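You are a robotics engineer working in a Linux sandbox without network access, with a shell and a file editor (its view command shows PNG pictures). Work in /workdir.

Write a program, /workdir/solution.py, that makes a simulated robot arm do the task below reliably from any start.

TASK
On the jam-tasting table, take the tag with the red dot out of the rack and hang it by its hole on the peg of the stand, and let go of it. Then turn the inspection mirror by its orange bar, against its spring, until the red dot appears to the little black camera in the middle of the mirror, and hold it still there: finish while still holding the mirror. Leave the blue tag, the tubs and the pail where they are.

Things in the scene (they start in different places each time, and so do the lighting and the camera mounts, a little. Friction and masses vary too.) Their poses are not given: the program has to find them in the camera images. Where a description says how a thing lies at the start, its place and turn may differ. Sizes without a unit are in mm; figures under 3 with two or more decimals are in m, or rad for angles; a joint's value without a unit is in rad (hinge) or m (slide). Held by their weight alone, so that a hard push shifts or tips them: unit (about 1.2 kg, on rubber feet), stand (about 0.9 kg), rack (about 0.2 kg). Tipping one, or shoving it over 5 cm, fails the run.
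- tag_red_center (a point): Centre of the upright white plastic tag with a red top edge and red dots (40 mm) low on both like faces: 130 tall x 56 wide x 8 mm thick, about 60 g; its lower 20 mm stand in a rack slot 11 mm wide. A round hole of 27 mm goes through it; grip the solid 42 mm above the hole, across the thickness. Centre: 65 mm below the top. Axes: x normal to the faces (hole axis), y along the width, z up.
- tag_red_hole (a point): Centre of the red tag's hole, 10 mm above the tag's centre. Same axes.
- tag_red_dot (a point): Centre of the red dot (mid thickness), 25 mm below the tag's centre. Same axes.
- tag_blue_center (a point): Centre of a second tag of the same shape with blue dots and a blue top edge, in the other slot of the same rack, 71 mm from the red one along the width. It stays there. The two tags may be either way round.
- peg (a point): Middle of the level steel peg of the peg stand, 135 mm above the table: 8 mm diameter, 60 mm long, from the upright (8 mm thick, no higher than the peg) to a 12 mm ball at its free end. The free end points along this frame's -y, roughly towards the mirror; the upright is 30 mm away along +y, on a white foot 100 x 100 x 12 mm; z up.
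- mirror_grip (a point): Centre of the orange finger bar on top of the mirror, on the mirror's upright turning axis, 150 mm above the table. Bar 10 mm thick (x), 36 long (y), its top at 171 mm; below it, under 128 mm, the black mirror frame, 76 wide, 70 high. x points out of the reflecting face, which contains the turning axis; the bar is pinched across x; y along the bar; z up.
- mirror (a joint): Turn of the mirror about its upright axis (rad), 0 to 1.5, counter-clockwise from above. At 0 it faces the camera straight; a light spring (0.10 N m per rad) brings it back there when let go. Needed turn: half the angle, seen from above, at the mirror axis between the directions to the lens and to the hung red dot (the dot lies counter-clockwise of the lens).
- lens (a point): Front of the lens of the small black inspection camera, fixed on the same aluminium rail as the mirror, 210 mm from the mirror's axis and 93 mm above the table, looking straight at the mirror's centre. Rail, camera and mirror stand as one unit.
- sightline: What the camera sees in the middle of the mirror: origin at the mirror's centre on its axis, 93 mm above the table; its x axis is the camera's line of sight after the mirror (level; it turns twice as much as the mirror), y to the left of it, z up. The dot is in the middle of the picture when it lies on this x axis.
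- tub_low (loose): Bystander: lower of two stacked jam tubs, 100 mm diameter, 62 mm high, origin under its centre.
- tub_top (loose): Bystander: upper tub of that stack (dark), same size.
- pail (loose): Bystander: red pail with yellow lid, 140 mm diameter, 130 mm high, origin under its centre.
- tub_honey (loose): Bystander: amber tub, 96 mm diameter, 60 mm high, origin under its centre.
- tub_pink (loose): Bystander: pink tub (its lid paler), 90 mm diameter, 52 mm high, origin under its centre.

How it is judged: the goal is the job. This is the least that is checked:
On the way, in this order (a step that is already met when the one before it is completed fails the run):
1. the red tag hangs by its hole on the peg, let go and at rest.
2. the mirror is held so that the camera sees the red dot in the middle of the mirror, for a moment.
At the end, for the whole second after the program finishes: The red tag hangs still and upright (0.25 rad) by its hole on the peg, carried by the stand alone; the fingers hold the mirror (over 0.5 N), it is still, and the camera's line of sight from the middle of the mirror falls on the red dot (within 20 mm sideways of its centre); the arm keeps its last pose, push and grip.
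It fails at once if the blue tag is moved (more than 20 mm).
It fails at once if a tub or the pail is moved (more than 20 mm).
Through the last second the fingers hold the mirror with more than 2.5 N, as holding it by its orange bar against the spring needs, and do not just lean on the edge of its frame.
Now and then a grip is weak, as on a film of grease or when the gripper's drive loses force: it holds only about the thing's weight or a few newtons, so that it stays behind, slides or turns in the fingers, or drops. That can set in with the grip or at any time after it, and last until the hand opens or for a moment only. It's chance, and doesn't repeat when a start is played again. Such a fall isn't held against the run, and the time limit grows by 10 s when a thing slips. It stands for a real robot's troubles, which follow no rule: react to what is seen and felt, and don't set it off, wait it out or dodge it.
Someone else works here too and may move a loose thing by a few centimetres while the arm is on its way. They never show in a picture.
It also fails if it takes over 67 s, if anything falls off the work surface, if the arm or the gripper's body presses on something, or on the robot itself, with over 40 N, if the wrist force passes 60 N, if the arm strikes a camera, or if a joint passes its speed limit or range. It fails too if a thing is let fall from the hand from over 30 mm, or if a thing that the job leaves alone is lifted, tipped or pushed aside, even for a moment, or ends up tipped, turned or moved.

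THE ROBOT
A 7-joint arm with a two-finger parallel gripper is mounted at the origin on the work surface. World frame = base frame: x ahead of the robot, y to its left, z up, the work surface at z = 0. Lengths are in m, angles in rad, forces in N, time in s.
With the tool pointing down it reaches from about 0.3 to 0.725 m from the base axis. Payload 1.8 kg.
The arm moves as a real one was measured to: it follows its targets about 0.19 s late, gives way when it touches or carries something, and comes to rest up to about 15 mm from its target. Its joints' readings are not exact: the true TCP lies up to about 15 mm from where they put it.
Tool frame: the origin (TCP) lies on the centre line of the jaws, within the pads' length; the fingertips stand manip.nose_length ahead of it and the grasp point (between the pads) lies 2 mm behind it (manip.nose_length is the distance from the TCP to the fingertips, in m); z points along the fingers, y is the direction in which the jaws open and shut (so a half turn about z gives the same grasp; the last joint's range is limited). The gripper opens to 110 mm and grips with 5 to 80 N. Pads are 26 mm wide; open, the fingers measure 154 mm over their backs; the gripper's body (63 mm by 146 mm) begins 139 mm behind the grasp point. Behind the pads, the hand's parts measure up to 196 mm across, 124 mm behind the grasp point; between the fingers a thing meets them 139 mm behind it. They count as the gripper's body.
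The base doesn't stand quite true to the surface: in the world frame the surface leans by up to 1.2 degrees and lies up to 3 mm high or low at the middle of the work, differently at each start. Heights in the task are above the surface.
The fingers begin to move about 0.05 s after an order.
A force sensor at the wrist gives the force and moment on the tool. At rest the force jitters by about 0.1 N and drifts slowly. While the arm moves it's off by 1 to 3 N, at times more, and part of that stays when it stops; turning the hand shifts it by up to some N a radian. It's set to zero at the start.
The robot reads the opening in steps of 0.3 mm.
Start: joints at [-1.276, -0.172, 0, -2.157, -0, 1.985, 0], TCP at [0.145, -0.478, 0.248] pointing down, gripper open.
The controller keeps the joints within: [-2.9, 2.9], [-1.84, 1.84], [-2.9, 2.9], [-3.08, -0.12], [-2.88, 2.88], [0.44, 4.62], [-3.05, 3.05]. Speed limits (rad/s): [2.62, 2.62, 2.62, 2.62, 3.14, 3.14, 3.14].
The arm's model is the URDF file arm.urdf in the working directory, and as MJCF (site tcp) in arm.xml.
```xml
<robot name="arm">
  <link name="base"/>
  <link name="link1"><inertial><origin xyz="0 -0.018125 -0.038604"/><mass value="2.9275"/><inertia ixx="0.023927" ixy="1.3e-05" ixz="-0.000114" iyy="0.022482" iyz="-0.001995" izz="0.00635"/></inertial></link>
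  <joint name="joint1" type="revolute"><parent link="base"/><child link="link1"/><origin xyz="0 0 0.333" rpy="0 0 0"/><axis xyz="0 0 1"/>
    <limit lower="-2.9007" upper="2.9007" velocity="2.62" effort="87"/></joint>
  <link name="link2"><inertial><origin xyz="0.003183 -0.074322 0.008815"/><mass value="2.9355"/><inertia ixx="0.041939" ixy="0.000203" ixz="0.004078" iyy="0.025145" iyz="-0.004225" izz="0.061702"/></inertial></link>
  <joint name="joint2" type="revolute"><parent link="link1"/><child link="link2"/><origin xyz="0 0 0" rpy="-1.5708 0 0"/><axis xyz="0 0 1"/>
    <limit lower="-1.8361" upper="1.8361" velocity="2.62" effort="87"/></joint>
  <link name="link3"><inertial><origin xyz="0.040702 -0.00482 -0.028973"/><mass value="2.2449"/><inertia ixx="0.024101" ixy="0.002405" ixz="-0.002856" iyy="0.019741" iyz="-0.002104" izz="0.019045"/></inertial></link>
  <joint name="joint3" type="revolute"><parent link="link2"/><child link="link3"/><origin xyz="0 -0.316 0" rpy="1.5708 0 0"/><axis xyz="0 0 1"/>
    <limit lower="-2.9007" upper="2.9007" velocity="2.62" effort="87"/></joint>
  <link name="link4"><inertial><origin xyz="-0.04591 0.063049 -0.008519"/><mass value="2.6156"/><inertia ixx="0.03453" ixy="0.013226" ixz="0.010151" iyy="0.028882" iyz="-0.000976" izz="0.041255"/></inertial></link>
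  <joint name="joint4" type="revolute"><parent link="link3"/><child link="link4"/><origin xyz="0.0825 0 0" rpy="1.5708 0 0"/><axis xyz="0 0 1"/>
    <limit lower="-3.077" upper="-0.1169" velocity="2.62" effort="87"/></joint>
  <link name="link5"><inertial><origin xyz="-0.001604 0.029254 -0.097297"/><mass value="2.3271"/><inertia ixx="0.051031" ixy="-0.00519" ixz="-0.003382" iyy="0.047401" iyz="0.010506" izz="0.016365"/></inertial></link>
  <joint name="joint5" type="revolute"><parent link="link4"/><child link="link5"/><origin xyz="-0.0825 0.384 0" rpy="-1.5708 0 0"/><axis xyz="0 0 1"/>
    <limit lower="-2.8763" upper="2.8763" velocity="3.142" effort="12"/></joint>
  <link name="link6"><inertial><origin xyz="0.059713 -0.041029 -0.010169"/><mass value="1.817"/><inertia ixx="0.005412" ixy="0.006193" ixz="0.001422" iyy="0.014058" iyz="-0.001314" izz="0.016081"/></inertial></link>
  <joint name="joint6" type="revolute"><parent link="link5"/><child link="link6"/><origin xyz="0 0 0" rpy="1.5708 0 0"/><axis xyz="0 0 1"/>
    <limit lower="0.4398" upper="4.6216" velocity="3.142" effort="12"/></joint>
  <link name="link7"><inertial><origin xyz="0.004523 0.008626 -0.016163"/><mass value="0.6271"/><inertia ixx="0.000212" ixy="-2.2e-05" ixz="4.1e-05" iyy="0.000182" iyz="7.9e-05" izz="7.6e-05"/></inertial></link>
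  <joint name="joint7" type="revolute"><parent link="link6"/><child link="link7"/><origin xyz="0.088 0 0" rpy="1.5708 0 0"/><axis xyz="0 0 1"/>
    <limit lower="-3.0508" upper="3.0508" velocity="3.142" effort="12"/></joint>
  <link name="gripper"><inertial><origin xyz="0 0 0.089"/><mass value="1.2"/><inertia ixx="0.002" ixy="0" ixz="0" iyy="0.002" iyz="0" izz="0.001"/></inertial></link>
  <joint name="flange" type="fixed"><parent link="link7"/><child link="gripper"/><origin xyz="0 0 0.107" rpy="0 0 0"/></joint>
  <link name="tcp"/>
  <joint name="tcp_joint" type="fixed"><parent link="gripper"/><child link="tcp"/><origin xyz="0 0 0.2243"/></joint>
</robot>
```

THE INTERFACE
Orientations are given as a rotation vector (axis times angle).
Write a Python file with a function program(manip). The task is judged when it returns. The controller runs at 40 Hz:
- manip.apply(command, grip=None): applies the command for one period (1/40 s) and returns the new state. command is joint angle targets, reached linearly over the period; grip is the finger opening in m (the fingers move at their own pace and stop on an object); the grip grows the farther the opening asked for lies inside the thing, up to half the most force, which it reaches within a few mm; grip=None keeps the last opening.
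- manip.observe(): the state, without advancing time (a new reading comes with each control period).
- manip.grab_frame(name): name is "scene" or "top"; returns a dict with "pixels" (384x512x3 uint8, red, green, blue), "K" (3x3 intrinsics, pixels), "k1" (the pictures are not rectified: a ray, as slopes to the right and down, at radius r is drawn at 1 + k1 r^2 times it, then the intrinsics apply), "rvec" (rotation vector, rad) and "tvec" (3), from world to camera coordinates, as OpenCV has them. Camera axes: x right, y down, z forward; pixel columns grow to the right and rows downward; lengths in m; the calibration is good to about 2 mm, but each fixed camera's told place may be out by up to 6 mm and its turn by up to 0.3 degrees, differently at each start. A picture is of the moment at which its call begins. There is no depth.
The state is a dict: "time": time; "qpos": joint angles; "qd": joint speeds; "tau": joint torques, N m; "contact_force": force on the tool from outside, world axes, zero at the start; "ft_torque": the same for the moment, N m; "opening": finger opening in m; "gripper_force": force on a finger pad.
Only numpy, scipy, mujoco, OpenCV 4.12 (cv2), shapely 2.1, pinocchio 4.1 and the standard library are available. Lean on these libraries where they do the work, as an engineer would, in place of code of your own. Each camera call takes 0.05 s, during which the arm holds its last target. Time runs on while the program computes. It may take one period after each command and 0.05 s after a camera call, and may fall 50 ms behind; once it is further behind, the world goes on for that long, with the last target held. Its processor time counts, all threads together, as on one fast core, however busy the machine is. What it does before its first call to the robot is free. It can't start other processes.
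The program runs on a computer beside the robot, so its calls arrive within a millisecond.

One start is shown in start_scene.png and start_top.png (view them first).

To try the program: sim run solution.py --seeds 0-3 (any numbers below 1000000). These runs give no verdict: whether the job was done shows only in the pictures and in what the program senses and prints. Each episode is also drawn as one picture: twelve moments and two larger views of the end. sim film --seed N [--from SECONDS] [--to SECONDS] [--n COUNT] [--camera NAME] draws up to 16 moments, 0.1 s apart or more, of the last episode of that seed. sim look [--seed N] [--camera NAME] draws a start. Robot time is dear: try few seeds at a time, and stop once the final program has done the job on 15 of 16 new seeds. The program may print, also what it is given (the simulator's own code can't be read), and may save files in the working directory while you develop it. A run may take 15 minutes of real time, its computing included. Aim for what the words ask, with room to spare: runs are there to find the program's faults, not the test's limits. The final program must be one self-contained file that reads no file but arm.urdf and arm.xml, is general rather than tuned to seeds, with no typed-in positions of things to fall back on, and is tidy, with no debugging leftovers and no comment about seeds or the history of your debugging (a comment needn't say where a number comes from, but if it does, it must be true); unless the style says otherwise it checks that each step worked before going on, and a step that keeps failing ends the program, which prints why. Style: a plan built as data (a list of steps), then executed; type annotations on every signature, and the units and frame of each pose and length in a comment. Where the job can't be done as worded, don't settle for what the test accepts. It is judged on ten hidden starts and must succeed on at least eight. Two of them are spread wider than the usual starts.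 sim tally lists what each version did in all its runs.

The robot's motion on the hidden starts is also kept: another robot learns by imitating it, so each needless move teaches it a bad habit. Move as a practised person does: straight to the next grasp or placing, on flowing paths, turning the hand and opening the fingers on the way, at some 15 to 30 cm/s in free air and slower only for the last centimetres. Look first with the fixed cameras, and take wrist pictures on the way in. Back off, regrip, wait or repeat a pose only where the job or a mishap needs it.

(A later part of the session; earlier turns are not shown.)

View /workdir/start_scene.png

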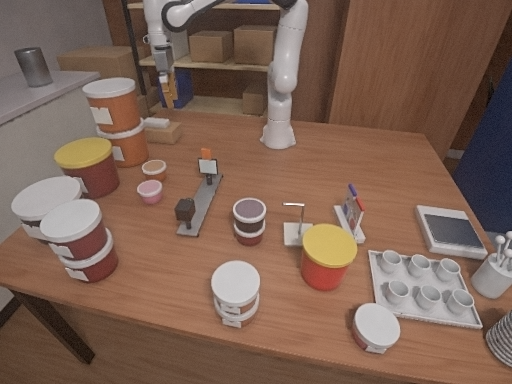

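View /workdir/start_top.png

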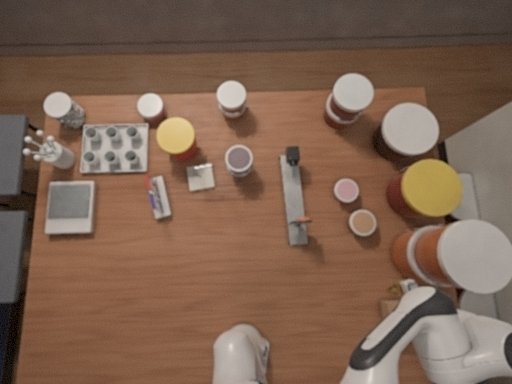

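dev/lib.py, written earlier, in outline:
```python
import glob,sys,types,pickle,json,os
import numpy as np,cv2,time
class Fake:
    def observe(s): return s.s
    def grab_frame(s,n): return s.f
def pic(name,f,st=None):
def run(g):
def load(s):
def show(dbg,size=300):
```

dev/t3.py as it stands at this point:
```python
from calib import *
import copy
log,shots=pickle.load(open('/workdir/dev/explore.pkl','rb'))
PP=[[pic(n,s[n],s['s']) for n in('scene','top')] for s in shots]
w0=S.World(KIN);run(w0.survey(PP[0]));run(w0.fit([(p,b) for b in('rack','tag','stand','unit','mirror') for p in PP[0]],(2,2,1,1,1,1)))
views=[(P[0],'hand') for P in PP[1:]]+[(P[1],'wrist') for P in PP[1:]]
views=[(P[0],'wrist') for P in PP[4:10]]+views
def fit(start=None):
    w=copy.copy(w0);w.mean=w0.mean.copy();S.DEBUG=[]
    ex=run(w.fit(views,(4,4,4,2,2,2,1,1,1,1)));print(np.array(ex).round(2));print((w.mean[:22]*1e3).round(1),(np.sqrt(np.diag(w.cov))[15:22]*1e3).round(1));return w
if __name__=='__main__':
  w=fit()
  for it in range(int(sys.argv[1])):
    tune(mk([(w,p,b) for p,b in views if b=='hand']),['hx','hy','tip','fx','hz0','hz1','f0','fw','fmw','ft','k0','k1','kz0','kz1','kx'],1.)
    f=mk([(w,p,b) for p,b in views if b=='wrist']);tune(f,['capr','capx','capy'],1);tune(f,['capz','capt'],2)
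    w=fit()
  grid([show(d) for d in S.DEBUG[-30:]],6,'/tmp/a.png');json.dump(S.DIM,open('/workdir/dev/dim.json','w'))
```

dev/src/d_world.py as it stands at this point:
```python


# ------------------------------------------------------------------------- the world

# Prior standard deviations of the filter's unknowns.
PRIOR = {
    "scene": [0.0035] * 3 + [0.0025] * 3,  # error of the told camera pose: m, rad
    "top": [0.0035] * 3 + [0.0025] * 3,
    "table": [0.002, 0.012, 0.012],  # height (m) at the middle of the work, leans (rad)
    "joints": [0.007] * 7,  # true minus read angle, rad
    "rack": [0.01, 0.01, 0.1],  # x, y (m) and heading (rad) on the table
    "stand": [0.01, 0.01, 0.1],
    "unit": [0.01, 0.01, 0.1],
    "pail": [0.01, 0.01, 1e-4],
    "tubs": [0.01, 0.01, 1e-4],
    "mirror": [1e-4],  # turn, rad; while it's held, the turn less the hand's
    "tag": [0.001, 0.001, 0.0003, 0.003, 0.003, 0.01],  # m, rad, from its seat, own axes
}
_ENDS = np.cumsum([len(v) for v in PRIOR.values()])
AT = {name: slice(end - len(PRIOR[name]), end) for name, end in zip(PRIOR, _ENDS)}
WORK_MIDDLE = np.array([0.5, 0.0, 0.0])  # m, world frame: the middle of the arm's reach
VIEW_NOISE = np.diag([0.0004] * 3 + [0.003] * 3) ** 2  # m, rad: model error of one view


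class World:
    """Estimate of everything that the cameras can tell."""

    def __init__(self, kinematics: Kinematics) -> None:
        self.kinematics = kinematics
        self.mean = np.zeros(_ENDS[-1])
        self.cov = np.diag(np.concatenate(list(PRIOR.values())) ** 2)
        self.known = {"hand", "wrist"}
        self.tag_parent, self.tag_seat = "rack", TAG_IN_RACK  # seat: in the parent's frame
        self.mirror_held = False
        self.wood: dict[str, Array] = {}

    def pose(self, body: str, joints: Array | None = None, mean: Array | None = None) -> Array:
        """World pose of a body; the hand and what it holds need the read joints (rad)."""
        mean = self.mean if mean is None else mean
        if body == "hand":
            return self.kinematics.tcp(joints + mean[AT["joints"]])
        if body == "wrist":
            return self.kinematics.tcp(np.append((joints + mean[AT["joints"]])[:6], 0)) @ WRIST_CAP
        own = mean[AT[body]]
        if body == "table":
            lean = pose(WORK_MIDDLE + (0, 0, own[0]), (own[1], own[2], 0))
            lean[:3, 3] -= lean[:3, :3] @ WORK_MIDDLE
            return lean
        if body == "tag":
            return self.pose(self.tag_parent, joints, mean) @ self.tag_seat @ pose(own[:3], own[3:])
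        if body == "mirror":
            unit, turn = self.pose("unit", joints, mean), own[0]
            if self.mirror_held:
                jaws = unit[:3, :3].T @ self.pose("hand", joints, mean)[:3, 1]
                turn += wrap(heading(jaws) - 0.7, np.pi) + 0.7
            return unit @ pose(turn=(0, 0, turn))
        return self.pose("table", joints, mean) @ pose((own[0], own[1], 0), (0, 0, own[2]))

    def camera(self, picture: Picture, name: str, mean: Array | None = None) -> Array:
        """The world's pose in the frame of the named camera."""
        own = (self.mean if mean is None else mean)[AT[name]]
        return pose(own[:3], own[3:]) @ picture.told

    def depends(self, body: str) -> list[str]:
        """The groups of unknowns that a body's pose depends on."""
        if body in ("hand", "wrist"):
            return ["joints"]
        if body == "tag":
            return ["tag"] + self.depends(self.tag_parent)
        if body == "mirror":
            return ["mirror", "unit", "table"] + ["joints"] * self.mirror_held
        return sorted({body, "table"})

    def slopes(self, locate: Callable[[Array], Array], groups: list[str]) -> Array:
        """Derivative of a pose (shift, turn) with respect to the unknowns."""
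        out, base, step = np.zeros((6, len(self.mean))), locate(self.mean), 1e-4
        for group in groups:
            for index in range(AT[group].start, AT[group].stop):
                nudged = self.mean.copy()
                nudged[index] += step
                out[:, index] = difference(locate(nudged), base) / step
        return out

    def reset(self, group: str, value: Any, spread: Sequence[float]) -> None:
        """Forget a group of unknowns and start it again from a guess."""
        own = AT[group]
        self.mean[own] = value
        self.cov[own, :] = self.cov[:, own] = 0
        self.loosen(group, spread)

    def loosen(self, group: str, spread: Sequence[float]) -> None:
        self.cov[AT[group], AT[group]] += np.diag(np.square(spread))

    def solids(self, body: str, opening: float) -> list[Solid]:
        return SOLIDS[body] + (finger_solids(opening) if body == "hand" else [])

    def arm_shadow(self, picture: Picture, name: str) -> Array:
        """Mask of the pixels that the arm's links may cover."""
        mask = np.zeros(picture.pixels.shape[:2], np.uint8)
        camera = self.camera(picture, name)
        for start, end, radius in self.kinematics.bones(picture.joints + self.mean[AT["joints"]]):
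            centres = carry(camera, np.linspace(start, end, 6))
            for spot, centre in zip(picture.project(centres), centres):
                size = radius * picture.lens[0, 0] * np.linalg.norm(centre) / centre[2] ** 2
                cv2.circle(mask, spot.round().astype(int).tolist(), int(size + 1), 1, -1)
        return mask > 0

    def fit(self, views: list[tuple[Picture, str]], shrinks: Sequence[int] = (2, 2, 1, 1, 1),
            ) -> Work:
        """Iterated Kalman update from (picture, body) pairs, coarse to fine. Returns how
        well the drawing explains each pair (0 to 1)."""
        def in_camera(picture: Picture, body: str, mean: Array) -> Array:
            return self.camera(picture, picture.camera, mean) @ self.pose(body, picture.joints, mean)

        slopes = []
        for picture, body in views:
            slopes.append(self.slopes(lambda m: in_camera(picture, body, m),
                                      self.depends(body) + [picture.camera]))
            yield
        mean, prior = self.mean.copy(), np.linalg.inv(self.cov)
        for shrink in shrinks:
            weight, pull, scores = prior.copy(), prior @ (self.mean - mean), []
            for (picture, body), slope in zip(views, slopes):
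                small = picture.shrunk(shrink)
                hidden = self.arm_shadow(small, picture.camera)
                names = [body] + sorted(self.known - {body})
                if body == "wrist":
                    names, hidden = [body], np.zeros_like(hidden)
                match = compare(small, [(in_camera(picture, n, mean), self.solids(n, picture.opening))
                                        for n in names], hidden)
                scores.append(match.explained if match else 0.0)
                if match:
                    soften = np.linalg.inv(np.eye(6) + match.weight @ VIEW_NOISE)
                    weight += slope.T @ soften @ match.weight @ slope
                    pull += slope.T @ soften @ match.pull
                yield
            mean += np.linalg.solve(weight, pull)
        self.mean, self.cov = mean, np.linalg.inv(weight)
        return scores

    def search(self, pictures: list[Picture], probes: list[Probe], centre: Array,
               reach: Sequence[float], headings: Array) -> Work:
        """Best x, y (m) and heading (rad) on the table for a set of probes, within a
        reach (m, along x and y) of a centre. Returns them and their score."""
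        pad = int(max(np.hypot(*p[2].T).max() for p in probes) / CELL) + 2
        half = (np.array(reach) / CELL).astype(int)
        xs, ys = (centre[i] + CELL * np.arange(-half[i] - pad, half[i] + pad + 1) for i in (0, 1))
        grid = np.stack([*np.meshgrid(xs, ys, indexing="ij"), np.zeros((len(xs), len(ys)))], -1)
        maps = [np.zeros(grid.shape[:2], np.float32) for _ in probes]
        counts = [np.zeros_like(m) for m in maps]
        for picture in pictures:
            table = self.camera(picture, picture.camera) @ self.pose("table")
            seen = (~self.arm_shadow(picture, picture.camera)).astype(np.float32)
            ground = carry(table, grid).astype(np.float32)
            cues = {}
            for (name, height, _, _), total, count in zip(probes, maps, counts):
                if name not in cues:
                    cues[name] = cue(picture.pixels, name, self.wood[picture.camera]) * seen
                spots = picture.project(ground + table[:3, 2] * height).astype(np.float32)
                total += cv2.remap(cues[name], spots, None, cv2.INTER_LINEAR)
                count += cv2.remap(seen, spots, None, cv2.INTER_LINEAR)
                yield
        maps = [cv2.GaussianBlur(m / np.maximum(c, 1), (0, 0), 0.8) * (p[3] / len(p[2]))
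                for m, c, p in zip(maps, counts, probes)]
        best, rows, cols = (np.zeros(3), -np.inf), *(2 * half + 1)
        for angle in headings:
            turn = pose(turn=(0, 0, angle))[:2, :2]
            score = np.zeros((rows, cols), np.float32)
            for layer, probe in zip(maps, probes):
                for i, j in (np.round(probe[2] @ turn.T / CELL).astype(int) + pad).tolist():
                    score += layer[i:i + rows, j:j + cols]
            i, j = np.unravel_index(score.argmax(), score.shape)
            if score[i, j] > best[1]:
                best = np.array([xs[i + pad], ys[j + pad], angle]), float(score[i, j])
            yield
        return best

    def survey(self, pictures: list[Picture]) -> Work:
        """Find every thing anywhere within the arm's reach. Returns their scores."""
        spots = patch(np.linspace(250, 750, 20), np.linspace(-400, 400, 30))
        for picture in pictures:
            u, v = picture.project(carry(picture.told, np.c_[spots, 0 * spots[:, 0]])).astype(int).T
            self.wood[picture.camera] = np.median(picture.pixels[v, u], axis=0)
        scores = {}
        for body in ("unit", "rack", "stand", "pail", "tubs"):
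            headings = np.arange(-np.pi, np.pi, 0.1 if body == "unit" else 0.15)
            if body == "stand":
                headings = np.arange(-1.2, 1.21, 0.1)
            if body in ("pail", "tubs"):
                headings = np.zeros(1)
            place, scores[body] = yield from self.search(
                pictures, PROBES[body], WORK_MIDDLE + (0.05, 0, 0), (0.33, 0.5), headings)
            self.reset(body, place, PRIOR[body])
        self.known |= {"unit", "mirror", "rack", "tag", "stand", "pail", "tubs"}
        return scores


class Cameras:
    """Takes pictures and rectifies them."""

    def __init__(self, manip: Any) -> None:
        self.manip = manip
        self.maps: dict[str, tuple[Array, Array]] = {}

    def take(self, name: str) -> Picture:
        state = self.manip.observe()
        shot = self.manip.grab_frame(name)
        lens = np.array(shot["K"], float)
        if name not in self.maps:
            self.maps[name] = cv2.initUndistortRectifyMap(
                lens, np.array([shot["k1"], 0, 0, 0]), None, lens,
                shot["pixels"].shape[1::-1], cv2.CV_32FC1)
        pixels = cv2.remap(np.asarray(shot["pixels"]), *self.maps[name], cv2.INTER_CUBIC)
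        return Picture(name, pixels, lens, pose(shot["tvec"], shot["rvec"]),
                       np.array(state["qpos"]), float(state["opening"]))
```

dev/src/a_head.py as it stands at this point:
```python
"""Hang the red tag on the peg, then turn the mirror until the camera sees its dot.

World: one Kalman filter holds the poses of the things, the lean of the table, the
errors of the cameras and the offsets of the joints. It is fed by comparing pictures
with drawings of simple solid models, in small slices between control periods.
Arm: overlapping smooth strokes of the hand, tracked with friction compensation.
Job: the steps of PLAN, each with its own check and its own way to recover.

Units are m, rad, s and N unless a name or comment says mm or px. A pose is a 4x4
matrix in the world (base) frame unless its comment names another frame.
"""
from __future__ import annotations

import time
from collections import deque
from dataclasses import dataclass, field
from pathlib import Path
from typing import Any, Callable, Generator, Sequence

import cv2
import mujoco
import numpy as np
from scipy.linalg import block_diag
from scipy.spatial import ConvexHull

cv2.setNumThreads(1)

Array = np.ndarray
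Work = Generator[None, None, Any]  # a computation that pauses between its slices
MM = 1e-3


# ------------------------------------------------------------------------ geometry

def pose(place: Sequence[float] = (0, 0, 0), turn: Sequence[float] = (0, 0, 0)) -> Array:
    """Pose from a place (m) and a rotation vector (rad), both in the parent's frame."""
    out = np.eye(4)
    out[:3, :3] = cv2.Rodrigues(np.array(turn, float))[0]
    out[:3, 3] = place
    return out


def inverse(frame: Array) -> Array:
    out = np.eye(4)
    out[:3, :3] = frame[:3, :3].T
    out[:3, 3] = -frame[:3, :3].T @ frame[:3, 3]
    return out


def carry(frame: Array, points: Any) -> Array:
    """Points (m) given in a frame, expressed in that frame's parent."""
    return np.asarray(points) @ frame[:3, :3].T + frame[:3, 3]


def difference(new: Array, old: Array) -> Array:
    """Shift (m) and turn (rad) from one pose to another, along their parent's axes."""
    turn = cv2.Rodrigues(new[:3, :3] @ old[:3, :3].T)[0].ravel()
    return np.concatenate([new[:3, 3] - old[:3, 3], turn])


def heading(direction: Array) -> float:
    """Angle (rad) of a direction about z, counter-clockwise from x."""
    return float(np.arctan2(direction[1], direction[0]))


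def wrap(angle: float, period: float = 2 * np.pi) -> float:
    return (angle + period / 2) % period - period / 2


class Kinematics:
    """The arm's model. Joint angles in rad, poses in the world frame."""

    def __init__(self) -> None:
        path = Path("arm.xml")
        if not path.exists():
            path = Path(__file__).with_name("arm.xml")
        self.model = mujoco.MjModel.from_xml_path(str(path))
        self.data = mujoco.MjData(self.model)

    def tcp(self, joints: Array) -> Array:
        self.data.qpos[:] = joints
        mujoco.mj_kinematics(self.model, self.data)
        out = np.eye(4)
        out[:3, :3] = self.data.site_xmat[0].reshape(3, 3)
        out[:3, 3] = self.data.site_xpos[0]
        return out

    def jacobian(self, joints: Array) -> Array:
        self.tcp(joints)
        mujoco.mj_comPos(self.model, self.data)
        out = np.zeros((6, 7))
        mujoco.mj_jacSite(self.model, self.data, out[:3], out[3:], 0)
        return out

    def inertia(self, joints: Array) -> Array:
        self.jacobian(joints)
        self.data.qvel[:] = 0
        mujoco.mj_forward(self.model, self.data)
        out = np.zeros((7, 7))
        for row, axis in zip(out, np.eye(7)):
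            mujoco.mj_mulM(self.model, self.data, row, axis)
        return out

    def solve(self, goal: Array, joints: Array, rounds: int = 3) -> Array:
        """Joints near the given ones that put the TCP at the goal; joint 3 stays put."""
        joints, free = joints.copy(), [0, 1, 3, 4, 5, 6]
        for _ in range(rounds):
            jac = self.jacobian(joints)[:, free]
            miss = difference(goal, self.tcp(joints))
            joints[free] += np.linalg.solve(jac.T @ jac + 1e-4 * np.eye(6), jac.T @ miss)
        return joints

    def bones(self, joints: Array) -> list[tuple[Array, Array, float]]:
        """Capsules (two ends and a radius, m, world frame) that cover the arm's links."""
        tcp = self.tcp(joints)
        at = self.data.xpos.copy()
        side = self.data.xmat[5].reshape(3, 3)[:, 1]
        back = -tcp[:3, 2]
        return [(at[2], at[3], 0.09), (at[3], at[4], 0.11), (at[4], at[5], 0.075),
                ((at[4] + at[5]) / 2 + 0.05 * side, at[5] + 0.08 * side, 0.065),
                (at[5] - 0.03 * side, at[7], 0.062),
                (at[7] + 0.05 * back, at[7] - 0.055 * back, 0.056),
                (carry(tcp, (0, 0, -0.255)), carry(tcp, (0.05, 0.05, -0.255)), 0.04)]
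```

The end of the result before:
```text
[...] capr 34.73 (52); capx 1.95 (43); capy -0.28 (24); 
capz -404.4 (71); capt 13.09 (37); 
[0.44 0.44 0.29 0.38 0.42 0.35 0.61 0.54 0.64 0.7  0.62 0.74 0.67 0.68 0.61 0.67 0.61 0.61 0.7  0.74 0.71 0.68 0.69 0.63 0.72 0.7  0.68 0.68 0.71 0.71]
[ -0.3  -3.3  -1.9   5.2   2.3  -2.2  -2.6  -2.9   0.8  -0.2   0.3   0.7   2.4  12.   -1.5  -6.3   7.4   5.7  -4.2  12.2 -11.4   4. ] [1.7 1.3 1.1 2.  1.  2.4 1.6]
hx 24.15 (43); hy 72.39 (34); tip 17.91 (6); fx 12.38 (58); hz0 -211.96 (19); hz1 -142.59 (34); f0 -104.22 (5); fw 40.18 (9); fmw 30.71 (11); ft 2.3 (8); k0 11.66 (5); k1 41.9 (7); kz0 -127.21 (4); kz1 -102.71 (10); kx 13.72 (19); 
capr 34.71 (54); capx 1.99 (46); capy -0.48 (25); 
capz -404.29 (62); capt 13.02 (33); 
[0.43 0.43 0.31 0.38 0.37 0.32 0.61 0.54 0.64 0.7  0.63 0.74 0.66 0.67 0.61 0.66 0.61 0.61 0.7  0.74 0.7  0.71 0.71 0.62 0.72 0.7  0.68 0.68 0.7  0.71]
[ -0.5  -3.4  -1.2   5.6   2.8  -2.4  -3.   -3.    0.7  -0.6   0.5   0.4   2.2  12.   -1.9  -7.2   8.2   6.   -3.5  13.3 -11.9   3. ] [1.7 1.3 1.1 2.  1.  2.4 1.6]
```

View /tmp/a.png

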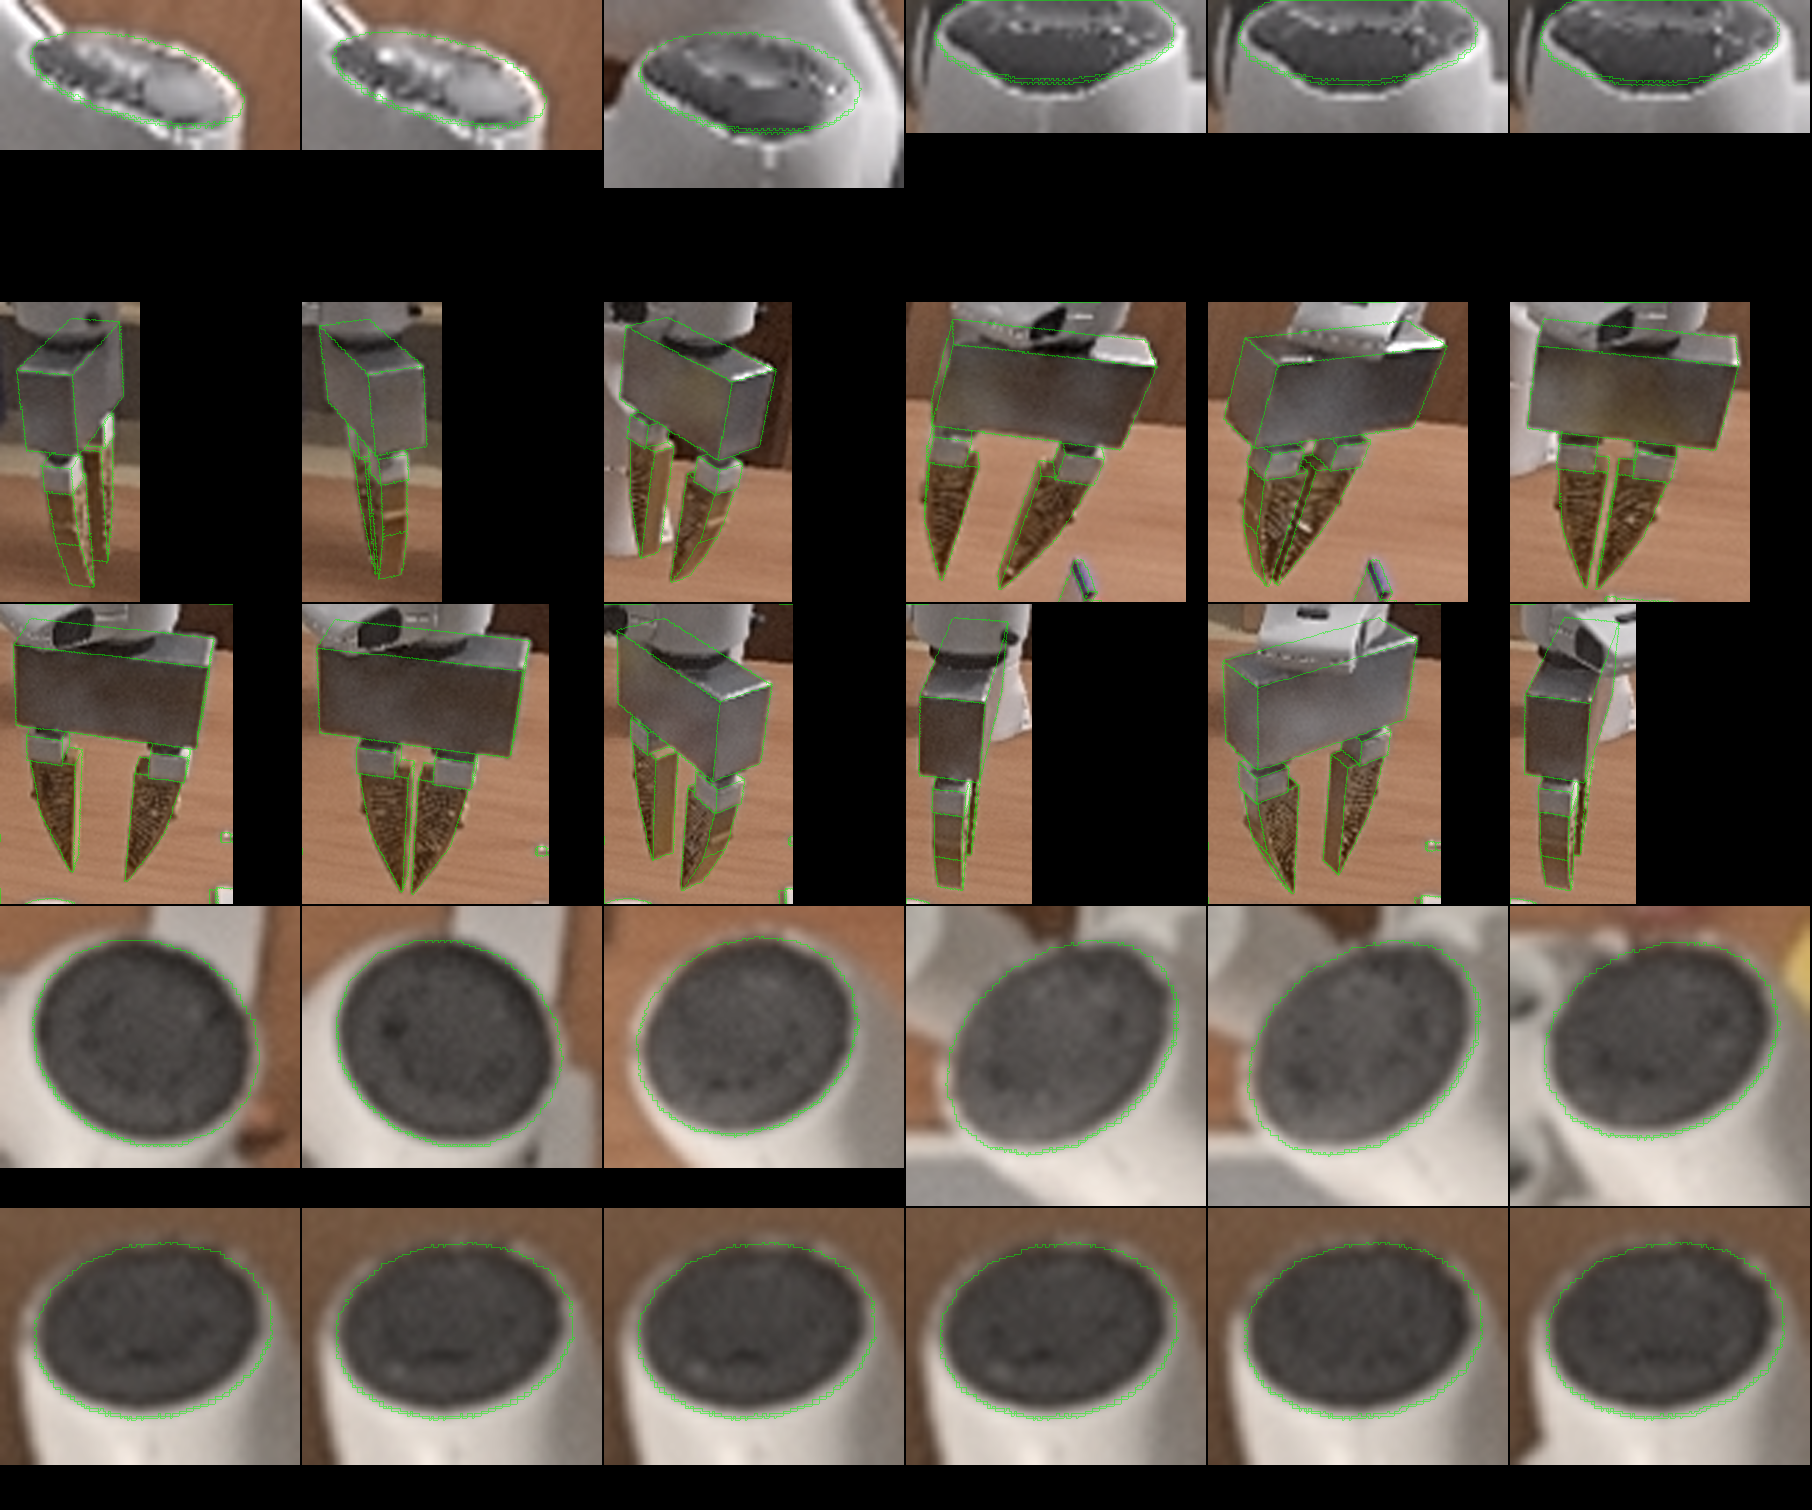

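```bash
cd /workdir; cat > dev/src/e_arm.py <<'E'


# --------------------------------------------------------------------------- the arm

PERIOD = 0.025  # s
DELAY = 0.075  # s from a command to its effect on the joints' torques
# The arm's own springs, dampers and friction, identified from its joint torques.
JOINT_SPRING = np.diag([40.0, 30, 50, 25, 35, 25, 10])  # N m/rad
JOINT_DAMPER = np.diag([4.0, 6, 5, 5, 3, 2, 1])  # N m s/rad
TOOL_SPRING = np.diag([400.0] * 3 + [15.0] * 3)  # N/m, N m/rad
TOOL_DAMPER = np.diag([37.0] * 3 + [2.0] * 3)  # N s/m, N m s/rad
FRICTION = np.array([0.85, 0.8, 0.75, 0.88, 0.8, 0.63, 0.4])  # N m
JOINT_LOW = np.array([-2.9, -1.84, -2.9, -3.08, -2.88, 0.44, -3.05]) + 0.05  # rad
JOINT_HIGH = np.array([2.9, 1.84, 2.9, -0.12, 2.88, 4.62, 3.05]) - 0.05
GAIN = dict(p=1.0, i=3.0, lam=4.0, v0=0.012, f=0.8, d=0.3)


def hand_pose(aim: Array) -> Array:
    """TCP pose of an aim: x, y, z (m, world frame), heading of the tool's x axis, tilt
    about the jaws' axis and roll about the tool's x axis (rad; 0, 0 points down)."""
    return (pose(aim[:3], (0, 0, aim[3])) @ pose(turn=(0, aim[4], 0))
            @ pose(turn=(np.pi + aim[5], 0, 0)))


def aim_of(frame: Array, near_heading: float) -> Array:
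    """The aim of a TCP pose, with its heading within half a turn of a given one."""
    turn = frame[:3, :3]
    return np.array([*frame[:3, 3], near_heading + wrap(heading(turn[:, 0]) - near_heading),
                     -np.arcsin(turn[2, 0]), np.arctan2(-turn[2, 1], -turn[2, 2])])


@dataclass
class Stroke:
    """A change of aim with a smooth start, a steady middle and a smooth end."""
    change: Array
    start: float  # s
    span: float  # s
    ramp: float  # s

    def share(self, now: float) -> float:
        def rise(t: float) -> float:
            if t >= self.ramp:
                return t - self.ramp / 2
            return max(t, 0) / 2 - np.sin(np.pi * max(t, 0) / self.ramp) * self.ramp / (2 * np.pi)
        steady = self.span - self.ramp
        return (rise(now - self.start) - rise(now - self.start - steady)) / steady


class Arm:
    """Follows the sum of overlapping strokes."""

    def __init__(self, manip: Any, world: World) -> None:
        self.manip, self.world, self.kinematics = manip, world, world.kinematics
        self.state = manip.observe()
        self.planned = np.array(self.state["qpos"])  # rad, as the joints should read
        self.offsets = np.zeros(7)  # rad: the world's joint offsets, eased in
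        self.effort = np.zeros(7)  # N m, integral action
        self.origin = aim_of(self.kinematics.tcp(self.planned), 0.0)
        self.strokes: list[Stroke] = []
        self.grip = float(self.state["opening"])
        self.yielding = False  # in contact: correct the hand's turn, but not its place

    @property
    def now(self) -> float:
        return float(self.state["time"])

    @property
    def goal(self) -> Array:
        return self.origin + sum(s.change for s in self.strokes)

    @property
    def time_left(self) -> float:
        return max([s.start + s.span - self.now for s in self.strokes], default=0.0)

    def hand(self) -> Array:
        """Estimated true TCP pose."""
        return self.world.pose("hand", self.state["qpos"])

    def miss(self) -> Array:
        """Shift (m) and turn (rad) from the hand to its goal, world axes."""
        return difference(hand_pose(self.goal), self.hand())

    def aim(self, when: float) -> Array:
        return self.origin + sum(s.change * s.share(when) for s in self.strokes)

    def head_for(self, goal: Array, speed: float, ramp: float = 0.45, wait: float = 0.0,
                 turn_speed: float = 1.2) -> float:
        """Add a stroke (m/s, rad/s) that starts after a wait (s). Returns its span (s)."""
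        change = goal - self.goal
        steady = max(np.linalg.norm(change[:3]) / speed, np.abs(change[3:]).max() / turn_speed)
        ramp = min(ramp, max(0.2, np.sqrt(steady * ramp)))
        span = max(steady, ramp) + ramp
        self.strokes.append(Stroke(change, self.now + DELAY + wait, span, ramp))
        return span

    def halt(self) -> None:
        """Drop all strokes and come to rest just ahead."""
        here = self.aim(self.now + DELAY)
        rate = (self.aim(self.now + DELAY + PERIOD) - here) / PERIOD
        self.origin = here - rate * 0.1
        self.strokes = [Stroke(rate * 0.2, self.now + DELAY - 0.2, 0.4, 0.2)]

    def step(self, hold: float = 0.0) -> None:
        """Run one control period; hold (s) is how long its target will then stay in force."""
        self.state = self.manip.observe()
        while self.strokes and self.strokes[0].start + self.strokes[0].span < self.now:
            self.origin = self.origin + self.strokes.pop(0).change
        self.offsets += 0.12 * (self.world.mean[AT["joints"]] - self.offsets)
        lead = self.now + DELAY + hold / 2
        path, joints = [], self.planned + self.offsets
        for when in (self.now, lead - 2 * PERIOD, lead, lead + 2 * PERIOD):
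            joints = self.kinematics.solve(hand_pose(self.aim(when)), joints, 2)
            path.append(joints - self.offsets)
        self.planned, before, target, after = path
        speed = (after - before) / (4 * PERIOD)
        speeding = (after - 2 * target + before) / (2 * PERIOD) ** 2

        jac = self.kinematics.jacobian(target)
        spring = JOINT_SPRING + jac.T @ TOOL_SPRING @ jac
        damper = JOINT_DAMPER + jac.T @ TOOL_DAMPER @ jac
        error = self.planned - self.state["qpos"]
        if self.yielding:
            error = np.append(np.zeros(6), jac[5] @ error / jac[5, 6])
        self.effort += GAIN['i'] * (PERIOD + hold) * spring @ np.clip(error, -0.01, 0.01)
        self.effort = np.clip(self.effort, -3.0, 3.0)
        torque = (self.kinematics.inertia(target) @ speeding + damper @ speed + self.effort
                  + GAIN['f'] * FRICTION * np.tanh((speed + GAIN['lam'] * error) / GAIN['v0']))
        command = target + GAIN['p'] * np.clip(error, -0.03, 0.03) + np.linalg.solve(spring, torque)
        self.state = self.manip.apply(np.clip(command, JOINT_LOW, JOINT_HIGH), self.grip)
E
cat > dev/surr.py <<'E'
from lib import *
import mujoco
class Sur:
    def __init__(s,fs=1.,load=.17,delay=.06,seed=0):
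        s.m=mujoco.MjModel.from_xml_path('/workdir/arm.xml');s.m.opt.timestep=.0025;s.m.opt.gravity[:]=0
        s.m.dof_frictionloss[:]=S.FRICTION*fs;s.m.dof_solref[:]=(.005,1);s.m.dof_solimp[:,:2]=.999;s.d=mujoco.MjData(s.m);s.d.qpos[:]=Q0;s.buf=[Q0]*int(delay/.0025);s.c=Q0;s.load=load;s.r=np.random.default_rng(seed)
    def observe(s): return dict(time=s.d.time,qpos=s.d.qpos.copy(),qd=s.d.qvel.copy(),opening=.1)
    def apply(s,c,g=None):
        J=KIN.jacobian(s.d.qpos);K=S.JOINT_SPRING+J.T@S.TOOL_SPRING@J;Dm=S.JOINT_DAMPER+J.T@S.TOOL_DAMPER@J
        for i in range(10):
            s.buf.append(s.c+(c-s.c)*(i+1)/10);u=s.buf.pop(0)
            s.d.qfrc_applied[:]=K@(u-s.d.qpos)-Dm@s.d.qvel-J[2]*9.8*s.load;mujoco.mj_step(s.m,s.d)
        s.c=c;return s.observe()
def test(**k):
    m=Sur(**k);a=S.Arm(m,S.World(KIN));E=[];F=[];n=0
    for g,v,extra in [((.5,.3,.2,.3,0,0),.28,-.2),((.5,.3,.125,.3,0,0),.12,.3),((.5,.3,.28,.3,0,0),.25,-.3),((.62,.05,.28,-.1,0,0),.25,-.3),((.62,.05,.18,-.1,0,0),.2,.3),((.622,.05,.178,-.1,0,0),.05,.2),((.627,.095,.178,-.1,0,0),.06,.2),((.627,.095,.17,-.1,0,0),.04,.5),((.42,-.2,.24,-1.5,0,0),.28,0),((.42,-.2,.155,-1.5,0,0),.15,.5),((.42,-.2,.155,-.8,0,0),.15,1.5)]:
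        a.head_for(np.array(g,float),v);T=a.now+a.time_left+extra
        while a.now<T:
            n+=1;cam=n%25==0 and a.now<4;a.step(.05*cam)
            if cam: m.apply(m.c);a.state=m.apply(m.c)
            E.append(S.difference(S.hand_pose(a.aim(a.now)),a.hand())*1e3)
        if extra>0:F.append(E[-1])
    return np.array(E),np.array(F)
if __name__=='__main__':
    log,shots=pickle.load(open('/workdir/dev/explore.pkl','rb'))
    for dl in(.04,.05,.06,.07):
        m=Sur(delay=dl);e=[]
        for i,(c,st) in enumerate(log[:700]): e.append(m.apply(c)['qpos']-st['qpos'])
        print(dl,np.std(e,0)*1e3)
    base=dict(S.GAIN)
    for ch in [{},dict(p=.5),dict(p=1.5),dict(i=1.5),dict(i=5),dict(lam=0),dict(lam=2),dict(lam=8),dict(f=1.),dict(f=.6),dict(v0=.005),dict(v0=.03)]:
        S.GAIN.update(base);S.GAIN.update(ch);o=[]
        for k in(dict(),dict(fs=.7,delay=.075),dict(fs=1.3,load=-.1)):
            E,F=test(**k);o+=[np.linalg.norm(E[40:,:3],axis=1).mean(),np.linalg.norm(F[:,:3],axis=1).mean(),np.linalg.norm(F[:,3:],axis=1).mean(),F[-1,5]]
        print(ch,np.round(o,1))
E
OMP_NUM_THREADS=1 python dev/surr.py
```

```text
0.04 [10.919  5.216  3.793  8.377  5.468  6.913 18.724]
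0.05 [ 8.598  4.196  3.883  6.904  5.466  6.793 14.155]
0.06 [6.339 3.403 3.982 5.594 5.465 6.721 9.637]
0.07 [4.243 3.021 4.087 4.591 5.464 6.695 5.307]
{} [ 0.9  0.5  1.5 -1.5  1.3  0.5  1.2  0.   1.3  0.6  2.1 -2.4]
{'p': 0.5} [ 0.9  0.5  1.6 -1.4  1.3  0.5  1.  -1.3  1.5  0.6  2.3 -2.1]
{'p': 1.5} [ 1.8  1.5  3.1 -1.5 14.6 15.9 31.2  5.9  1.7  0.7  1.9 -2.4]
{'i': 1.5} [ 1.   0.7  2.4 -2.   1.3  0.7  1.7 -0.1  1.5  0.9  2.6  0.2]
{'i': 5} [ 0.9  0.5  1.2 -0.9  6.8  8.6 16.1 13.8  1.4  0.9  1.5 -1.2]
{'lam': 0} [ 0.8  0.6  1.9 -2.5  1.2  0.6  1.5 -0.8  1.4  0.8  2.8 -3.1]
{'lam': 2} [ 0.9  0.5  1.7 -2.   1.2  0.6  1.6 -1.7  1.4  0.7  2.3 -2.7]
{'lam': 8} [ 0.9  0.5  1.2 -1.3  1.4  0.7  1.6  0.6  1.3  0.6  1.8 -2.1]
{'f': 1.0} [ 0.7  0.4  1.2 -1.4  1.8  1.1  1.8  0.4  1.1  0.6  1.8 -2. ]
{'f': 0.6} [ 1.1  0.6  2.  -2.7  1.3  0.6  1.3 -1.3  1.7  0.8  2.1 -1.4]
{'v0': 0.005} [ 0.7  0.3  1.1 -1.1  1.4  0.6  1.3 -0.5  1.2  0.6  1.8 -2.7]
{'v0': 0.03} [ 0.9  0.5  2.  -2.4  1.2  0.5  1.8 -2.4  1.5  0.9  2.5 -2.1]
```

```bash
cd /workdir; python - <<'E'
import sys;sys.path.insert(0,'dev')
from surr import *
log,shots=pickle.load(open('/workdir/dev/explore.pkl','rb'))
for dl in(.07,.075,.08,.085,.09,.1):
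    m=Sur(delay=dl);e=[]
    for i,(c,st) in enumerate(log[:700]): e.append(m.apply(c)['qpos']-st['qpos'])
    print(dl,np.std(e,0)*1e3)
S.DELAY=.105
base=dict(p=.4,i=2.,lam=3,v0=.008,f=.8)
for ch in [{},dict(p=.2),dict(p=.7),dict(i=1.2),dict(i=3),dict(lam=0),dict(lam=1.5),dict(lam=6),dict(f=1.),dict(v0=.004)]:
    S.GAIN.update(base);S.GAIN.update(ch);o=[]
    for k in(dict(delay=.08),dict(fs=.7,delay=.1),dict(fs=1.3,load=-.1,delay=.08)):
        E,F=test(**k);o+=[np.linalg.norm(E[40:,:3],axis=1).mean(),np.linalg.norm(F[:,:3],axis=1).mean(),np.linalg.norm(F[:,3:],axis=1).mean(),F[-1,5]]
    print(ch,np.round(o,1))
E
```

```text
0.07 [4.243 3.021 4.087 4.591 5.464 6.695 5.307]
0.075 [3.355 3.041 4.142 4.275 5.463 6.701 3.446]
0.08 [2.722 3.203 4.199 4.125 5.463 6.719 2.511]
0.085 [2.541 3.488 4.258 4.158 5.462 6.749 3.383]
0.09 [2.899 3.868 4.317 4.372 5.462 6.791 5.225]
0.1 [4.581 4.821 4.441 5.231 5.46  6.909 9.546]
{} [ 0.8  0.5  1.7  1.3  1.1  0.3  1.3 -1.6  1.4  0.9  2.3  1.3]
{'p': 0.2} [ 0.8  0.5  1.7  1.6  1.3  0.5  1.6 -1.6  1.6  1.   2.5  1.3]
{'p': 0.7} [0.8 0.6 1.6 0.7 1.1 0.5 1.1 0.2 1.3 0.8 2.1 1.5]
{'i': 1.2} [ 0.9  0.7  2.   1.7  1.3  0.6  2.  -1.8  1.6  1.   3.1  2.1]
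{'i': 3} [ 0.7  0.4  1.3  0.7  1.2  0.5  1.  -1.3  1.3  0.6  1.8  1.1]
{'lam': 0} [ 0.9  0.7  2.2  1.6  1.4  1.   1.9 -1.3  1.7  1.1  3.2  2.9]
{'lam': 1.5} [ 0.8  0.6  1.9  1.4  1.2  0.7  1.8 -2.2  1.5  1.   2.8  2. ]
{'lam': 6} [ 0.7  0.5  1.2  0.9  1.1  0.4  0.9 -1.1  1.4  0.7  1.8  0.9]
{'f': 1.0} [0.6 0.4 1.2 0.6 1.2 0.9 1.6 1.4 1.  0.6 2.  1.7]
{'v0': 0.004} [ 0.7  0.5  1.2  1.   1.1  0.4  0.8 -1.2  1.4  0.7  1.8  0.9]
```

```bash
cd /workdir; python - <<'E'
import json
d=json.load(open('dev/dim.json'));d.update(hx=24,hy=72.5,tip=17,fx=12.5,hz0=-212,hz1=-142.5,capx=2,capy=0,capr=34,capz=-404.5,capt=13);json.dump(d,open('dev/dim.json','w'))
f='dev/src/e_arm.py';s=open(f).read()
s=s.replace("DELAY = 0.075","DELAY = 0.105").replace("GAIN = dict(p=1.0, i=3.0, lam=4.0, v0=0.012, f=0.8, d=0.3)\n","")
s=s.replace("GAIN['i']","2.5").replace("GAIN['f']","0.8").replace("GAIN['lam']","4").replace("GAIN['v0']","0.008").replace("GAIN['p']","0.4")
open(f,'w').write(s)
f='dev/src/d_world.py';s=open(f).read()
s=s.replace('''VIEW_NOISE = np.diag([0.0004] * 3 + [0.003] * 3) ** 2  # m, rad: model error of one view
''','''# Error (m, rad) that the simple models leave in the pose seen in any one picture.
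VIEW_NOISE = {"hand": (0.0006, 0.004), "wrist": (0.002, 0.3), "mirror": (0.001, 0.03)}
USUAL_VIEW_NOISE = (0.0004, 0.003)
''').replace("match.weight @ VIEW_NOISE)","match.weight * noise)").replace("                    soften =","                    noise = np.repeat(VIEW_NOISE.get(body, USUAL_VIEW_NOISE), 3) ** 2\n                    soften =")
s=s.replace('''    def solids(self''','''    def copy(self) -> World:
        twin = copy.copy(self)
        twin.mean, twin.cov, twin.known = self.mean.copy(), self.cov.copy(), set(self.known)
        return twin

    def adopt(self, other: World) -> None:
        vars(self).update(vars(other))

    def seat_tag(self, parent: str, seat: Array, spread: Sequence[float]) -> None:
        """Start the tag afresh at a pose in a parent's frame."""
        self.tag_parent, self.tag_seat = parent, seat
        self.reset("tag", 0, spread)

    def hand_tag_over(self, joints: Array, across: int) -> None:
        """Seat the tag in the hand. The jaws centre and square it along its own axis
        number `across`; the rest of its pose, with its uncertainty, stays as it was."""
        def in_hand(mean: Array) -> Array:
            return inverse(self.pose("hand", joints, mean)) @ self.pose("tag", joints, mean)

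        seat = in_hand(self.mean)
        change = np.eye(len(self.mean))
        change[AT["tag"]] = (block_diag(seat[:3, :3].T, seat[:3, :3].T)
                             @ self.slopes(in_hand, ["joints"] + self.depends("tag")))
        free = np.r_[np.arange(3) != across, np.arange(3) == across]
        change[AT["tag"]] *= free[:, None]
        normal = seat[:3, across] * np.sign(seat[1, across])
        seat[:3, :3] = pose(turn=np.cross(normal, (0, 1, 0)))[:3, :3] @ seat[:3, :3]
        seat[1, 3] = 0
        self.tag_parent, self.tag_seat = "hand", seat
        self.mean[AT["tag"]] = 0
        self.cov = change @ self.cov @ change.T
        self.loosen("tag", np.repeat((0.0005, 0.005), 3))

    def solids(self''')
s=s.replace('''    def fit(self''','''    def match(self, picture: Picture, body: str, shrink: int = 1,
              mean: Array | None = None) -> Match | None:
        """Compare a picture with a drawing of one body among all the others."""
        small = picture.shrunk(shrink)
        hidden = self.arm_shadow(small, picture.camera)
        names = [body] + sorted(self.known - {body, "wrist"})
        if body == "wrist":
            names, hidden = [body], np.zeros_like(hidden)
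        camera = self.camera(picture, picture.camera, mean)
        return compare(small, [(camera @ self.pose(name, picture.joints, mean),
                                self.solids(name, picture.opening)) for name in names], hidden)

    def fit(self''')
a=s.index("                small = picture.shrunk(shrink)\n                hidden");b=s.index("                scores.append")
s=s[:a]+"                match = self.match(picture, body, shrink, mean)\n"+s[b:]
# several candidates from the coarse search
a=s.index("        best, rows, cols =");b=s.index("class Cameras")
s=s[:a]+'''        rows, cols = 2 * half + 1
        best = np.full((rows, cols), -np.inf, np.float32)
        best_angle = np.zeros((rows, cols), np.float32)
        for angle in headings:
            turn = pose(turn=(0, 0, angle))[:2, :2]
            score = np.zeros((rows, cols), np.float32)
            for layer, probe in zip(maps, probes):
                for i, j in (np.round(probe[2] @ turn.T / CELL).astype(int) + pad).tolist():
                    score += layer[i:i + rows, j:j + cols]
            best_angle[score > best] = angle
            np.maximum(best, score, out=best)
            yield
        places = []
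        for _ in range(4):
            i, j = np.unravel_index(best.argmax(), best.shape)
            places.append(np.array([xs[i + pad], ys[j + pad], best_angle[i, j]]))
            best[max(i - 4, 0):i + 5, max(j - 4, 0):j + 5] = -np.inf
        return places

    def locate(self, pictures: list[Picture], body: str, centre: Array,
               reach: Sequence[float], headings: Array) -> Work:
        """Search for a thing on the table. Returns a copy of the world with the thing at
        the best candidate place, and how well the drawing explains the pictures there."""
        best, best_score = self, 0.0
        for place in (yield from self.search(pictures, PROBES[body], centre, reach, headings)):
            trial = self.copy()
            trial.reset(body, place, PRIOR[body])
            trial.known.add(body)
            start = trial.copy()
            scores = yield from trial.fit([(p, body) for p in pictures], (2, 2, 2, 1))
            if scores[0] + max(scores) > 2 * best_score:
                start.mean[AT[body]] = trial.mean[AT[body]]
                best, best_score = start, (scores[0] + max(scores)) / 2
            if best_score > GOOD_MATCH:
                break
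        return best, best_score

    def learn_wood(self, picture: Picture) -> None:
        spots = patch(np.linspace(250, 750, 20), np.linspace(-400, 400, 30))
        u, v = picture.project(carry(picture.told, np.c_[spots, 0 * spots[:, 0]])).astype(int).T
        self.wood[picture.camera] = np.median(picture.pixels[v, u], axis=0)


'''+s[b:]
s=s.replace("""Best x, y (m) and heading (rad) on the table for a set of probes, within a
        reach (m, along x and y) of a centre. Returns them and their score.""","""Candidate places (x, y in m, heading in rad, table frame), best first, for a
        set of probes, within a reach (m, along x and y) of a centre.""")
s=s.replace("\n\nclass World:","GOOD_MATCH, POOR_MATCH = 0.6, 0.45  # shares of contrast explained\n\n\nclass World:").replace("(0.0004, 0.003)\n\nGOOD","(0.0004, 0.003)\nGOOD")
open(f,'w').write(s)
f='dev/src/a_head.py';s=open(f).read();s=s.replace("import time\n","import copy\nimport time\n");open(f,'w').write(s)
E
cat > dev/t4.py <<'E'
from lib import *
H=dict(pail=np.zeros(1),tubs=np.zeros(1),unit=np.arange(-np.pi,np.pi,.1),rack=np.arange(-np.pi,np.pi,.15),stand=np.arange(-.8,.81,.1))
for s in range(12):
    P=load(s);w=S.World(KIN);[w.learn_wood(p) for p in P];t=time.process_time();o=[]
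    for b in H:
        w,sc=run(w.locate(P,b,np.array([.55,0]),(.33,.5),H[b]));o+=[b,w.mean[S.AT[b]],round(sc,2)]
        if b=='unit':w.known.add('mirror')
        if b=='rack':w.known.add('tag')
    print(s,*o,round(time.process_time()-t,2))
E
OMP_NUM_THREADS=1 python dev/t4.py
```

```text
0 pail [ 0.765  0.177 -0.   ] 0.76 tubs [ 0.697  0.006 -0.   ] 0.73 unit [ 0.486 -0.309 -0.192] 0.7 rack [ 0.414  0.438 -1.488] 0.68 stand [0.502 0.234 0.103] 0.78 0.25
1 pail [0.764 0.193 0.   ] 0.76 tubs [0.694 0.051 0.   ] 0.75 unit [ 0.439 -0.269  0.181] 0.74 rack [0.43  0.374 1.914] 0.71 stand [ 0.598  0.203 -0.038] 0.74 0.26
2 pail [ 0.867  0.219 -0.   ] 0.72 tubs [0.671 0.003 0.   ] 0.75 unit [ 0.414 -0.198 -0.162] 0.76 rack [ 0.494  0.269 -2.238] 0.73 stand [ 0.658  0.155 -0.224] 0.8 0.27
3 pail [0.789 0.215 0.   ] 0.76 tubs [ 0.728 -0.016  0.   ] 0.73 unit [ 0.385 -0.185  0.037] 0.73 rack [0.619 0.271 1.483] 0.74 stand [ 0.582  0.055 -0.178] 0.76 0.26
4 pail [0.795 0.199 0.   ] 0.76 tubs [0.714 0.001 0.   ] 0.7 unit [ 0.56  -0.132 -0.169] 0.75 rack [0.602 0.219 1.685] 0.68 stand [ 0.506  0.069 -0.164] 0.73 0.26
5 pail [ 0.708  0.223 -0.   ] 0.81 tubs [ 0.738 -0.003 -0.   ] 0.68 unit [ 0.448 -0.139 -0.087] 0.73 rack [ 0.465  0.294 -2.241] 0.71 stand [ 0.592  0.007 -0.231] 0.76 0.25
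6 pail [ 0.699  0.237 -0.   ] 0.8 tubs [0.553 0.088 0.   ] 0.76 unit [ 0.395 -0.178 -0.045] 0.75 rack [ 0.466  0.365 -1.224] 0.7 stand [ 0.696  0.041 -0.084] 0.76 0.24
7 pail [ 0.778  0.245 -0.   ] 0.77 tubs [ 0.64  -0.001  0.   ] 0.76 unit [ 0.417 -0.204 -0.103] 0.73 rack [0.439 0.334 1.529] 0.7 stand [0.621 0.163 0.164] 0.75 0.24
8 pail [0.737 0.193 0.   ] 0.76 tubs [0.713 0.022 0.   ] 0.71 unit [ 0.435 -0.14   0.115] 0.77 rack [0.464 0.268 1.289] 0.76 stand [ 0.578  0.121 -0.065] 0.77 0.34
9 pail [ 0.743  0.203 -0.   ] 0.78 tubs [0.718 0.052 0.   ] 0.74 unit [ 0.434 -0.252  0.11 ] 0.74 rack [ 0.49   0.266 -2.243] 0.74 stand [0.439 0.07  0.208] 0.77 0.25
10 pail [ 0.708  0.172 -0.   ] 0.81 tubs [ 0.7    0.009 -0.   ] 0.74 unit [ 0.518 -0.227 -0.14 ] 0.71 rack [0.524 0.329 1.501] 0.66 stand [0.44  0.027 0.167] 0.79 0.25
11 pail [0.686 0.154 0.   ] 0.78 tubs [ 0.701 -0.019  0.   ] 0.73 unit [ 0.462 -0.165 -0.183] 0.73 rack [0.434 0.249 1.957] 0.72 stand [ 0.444  0.098 -0.179] 0.79 0.24
```

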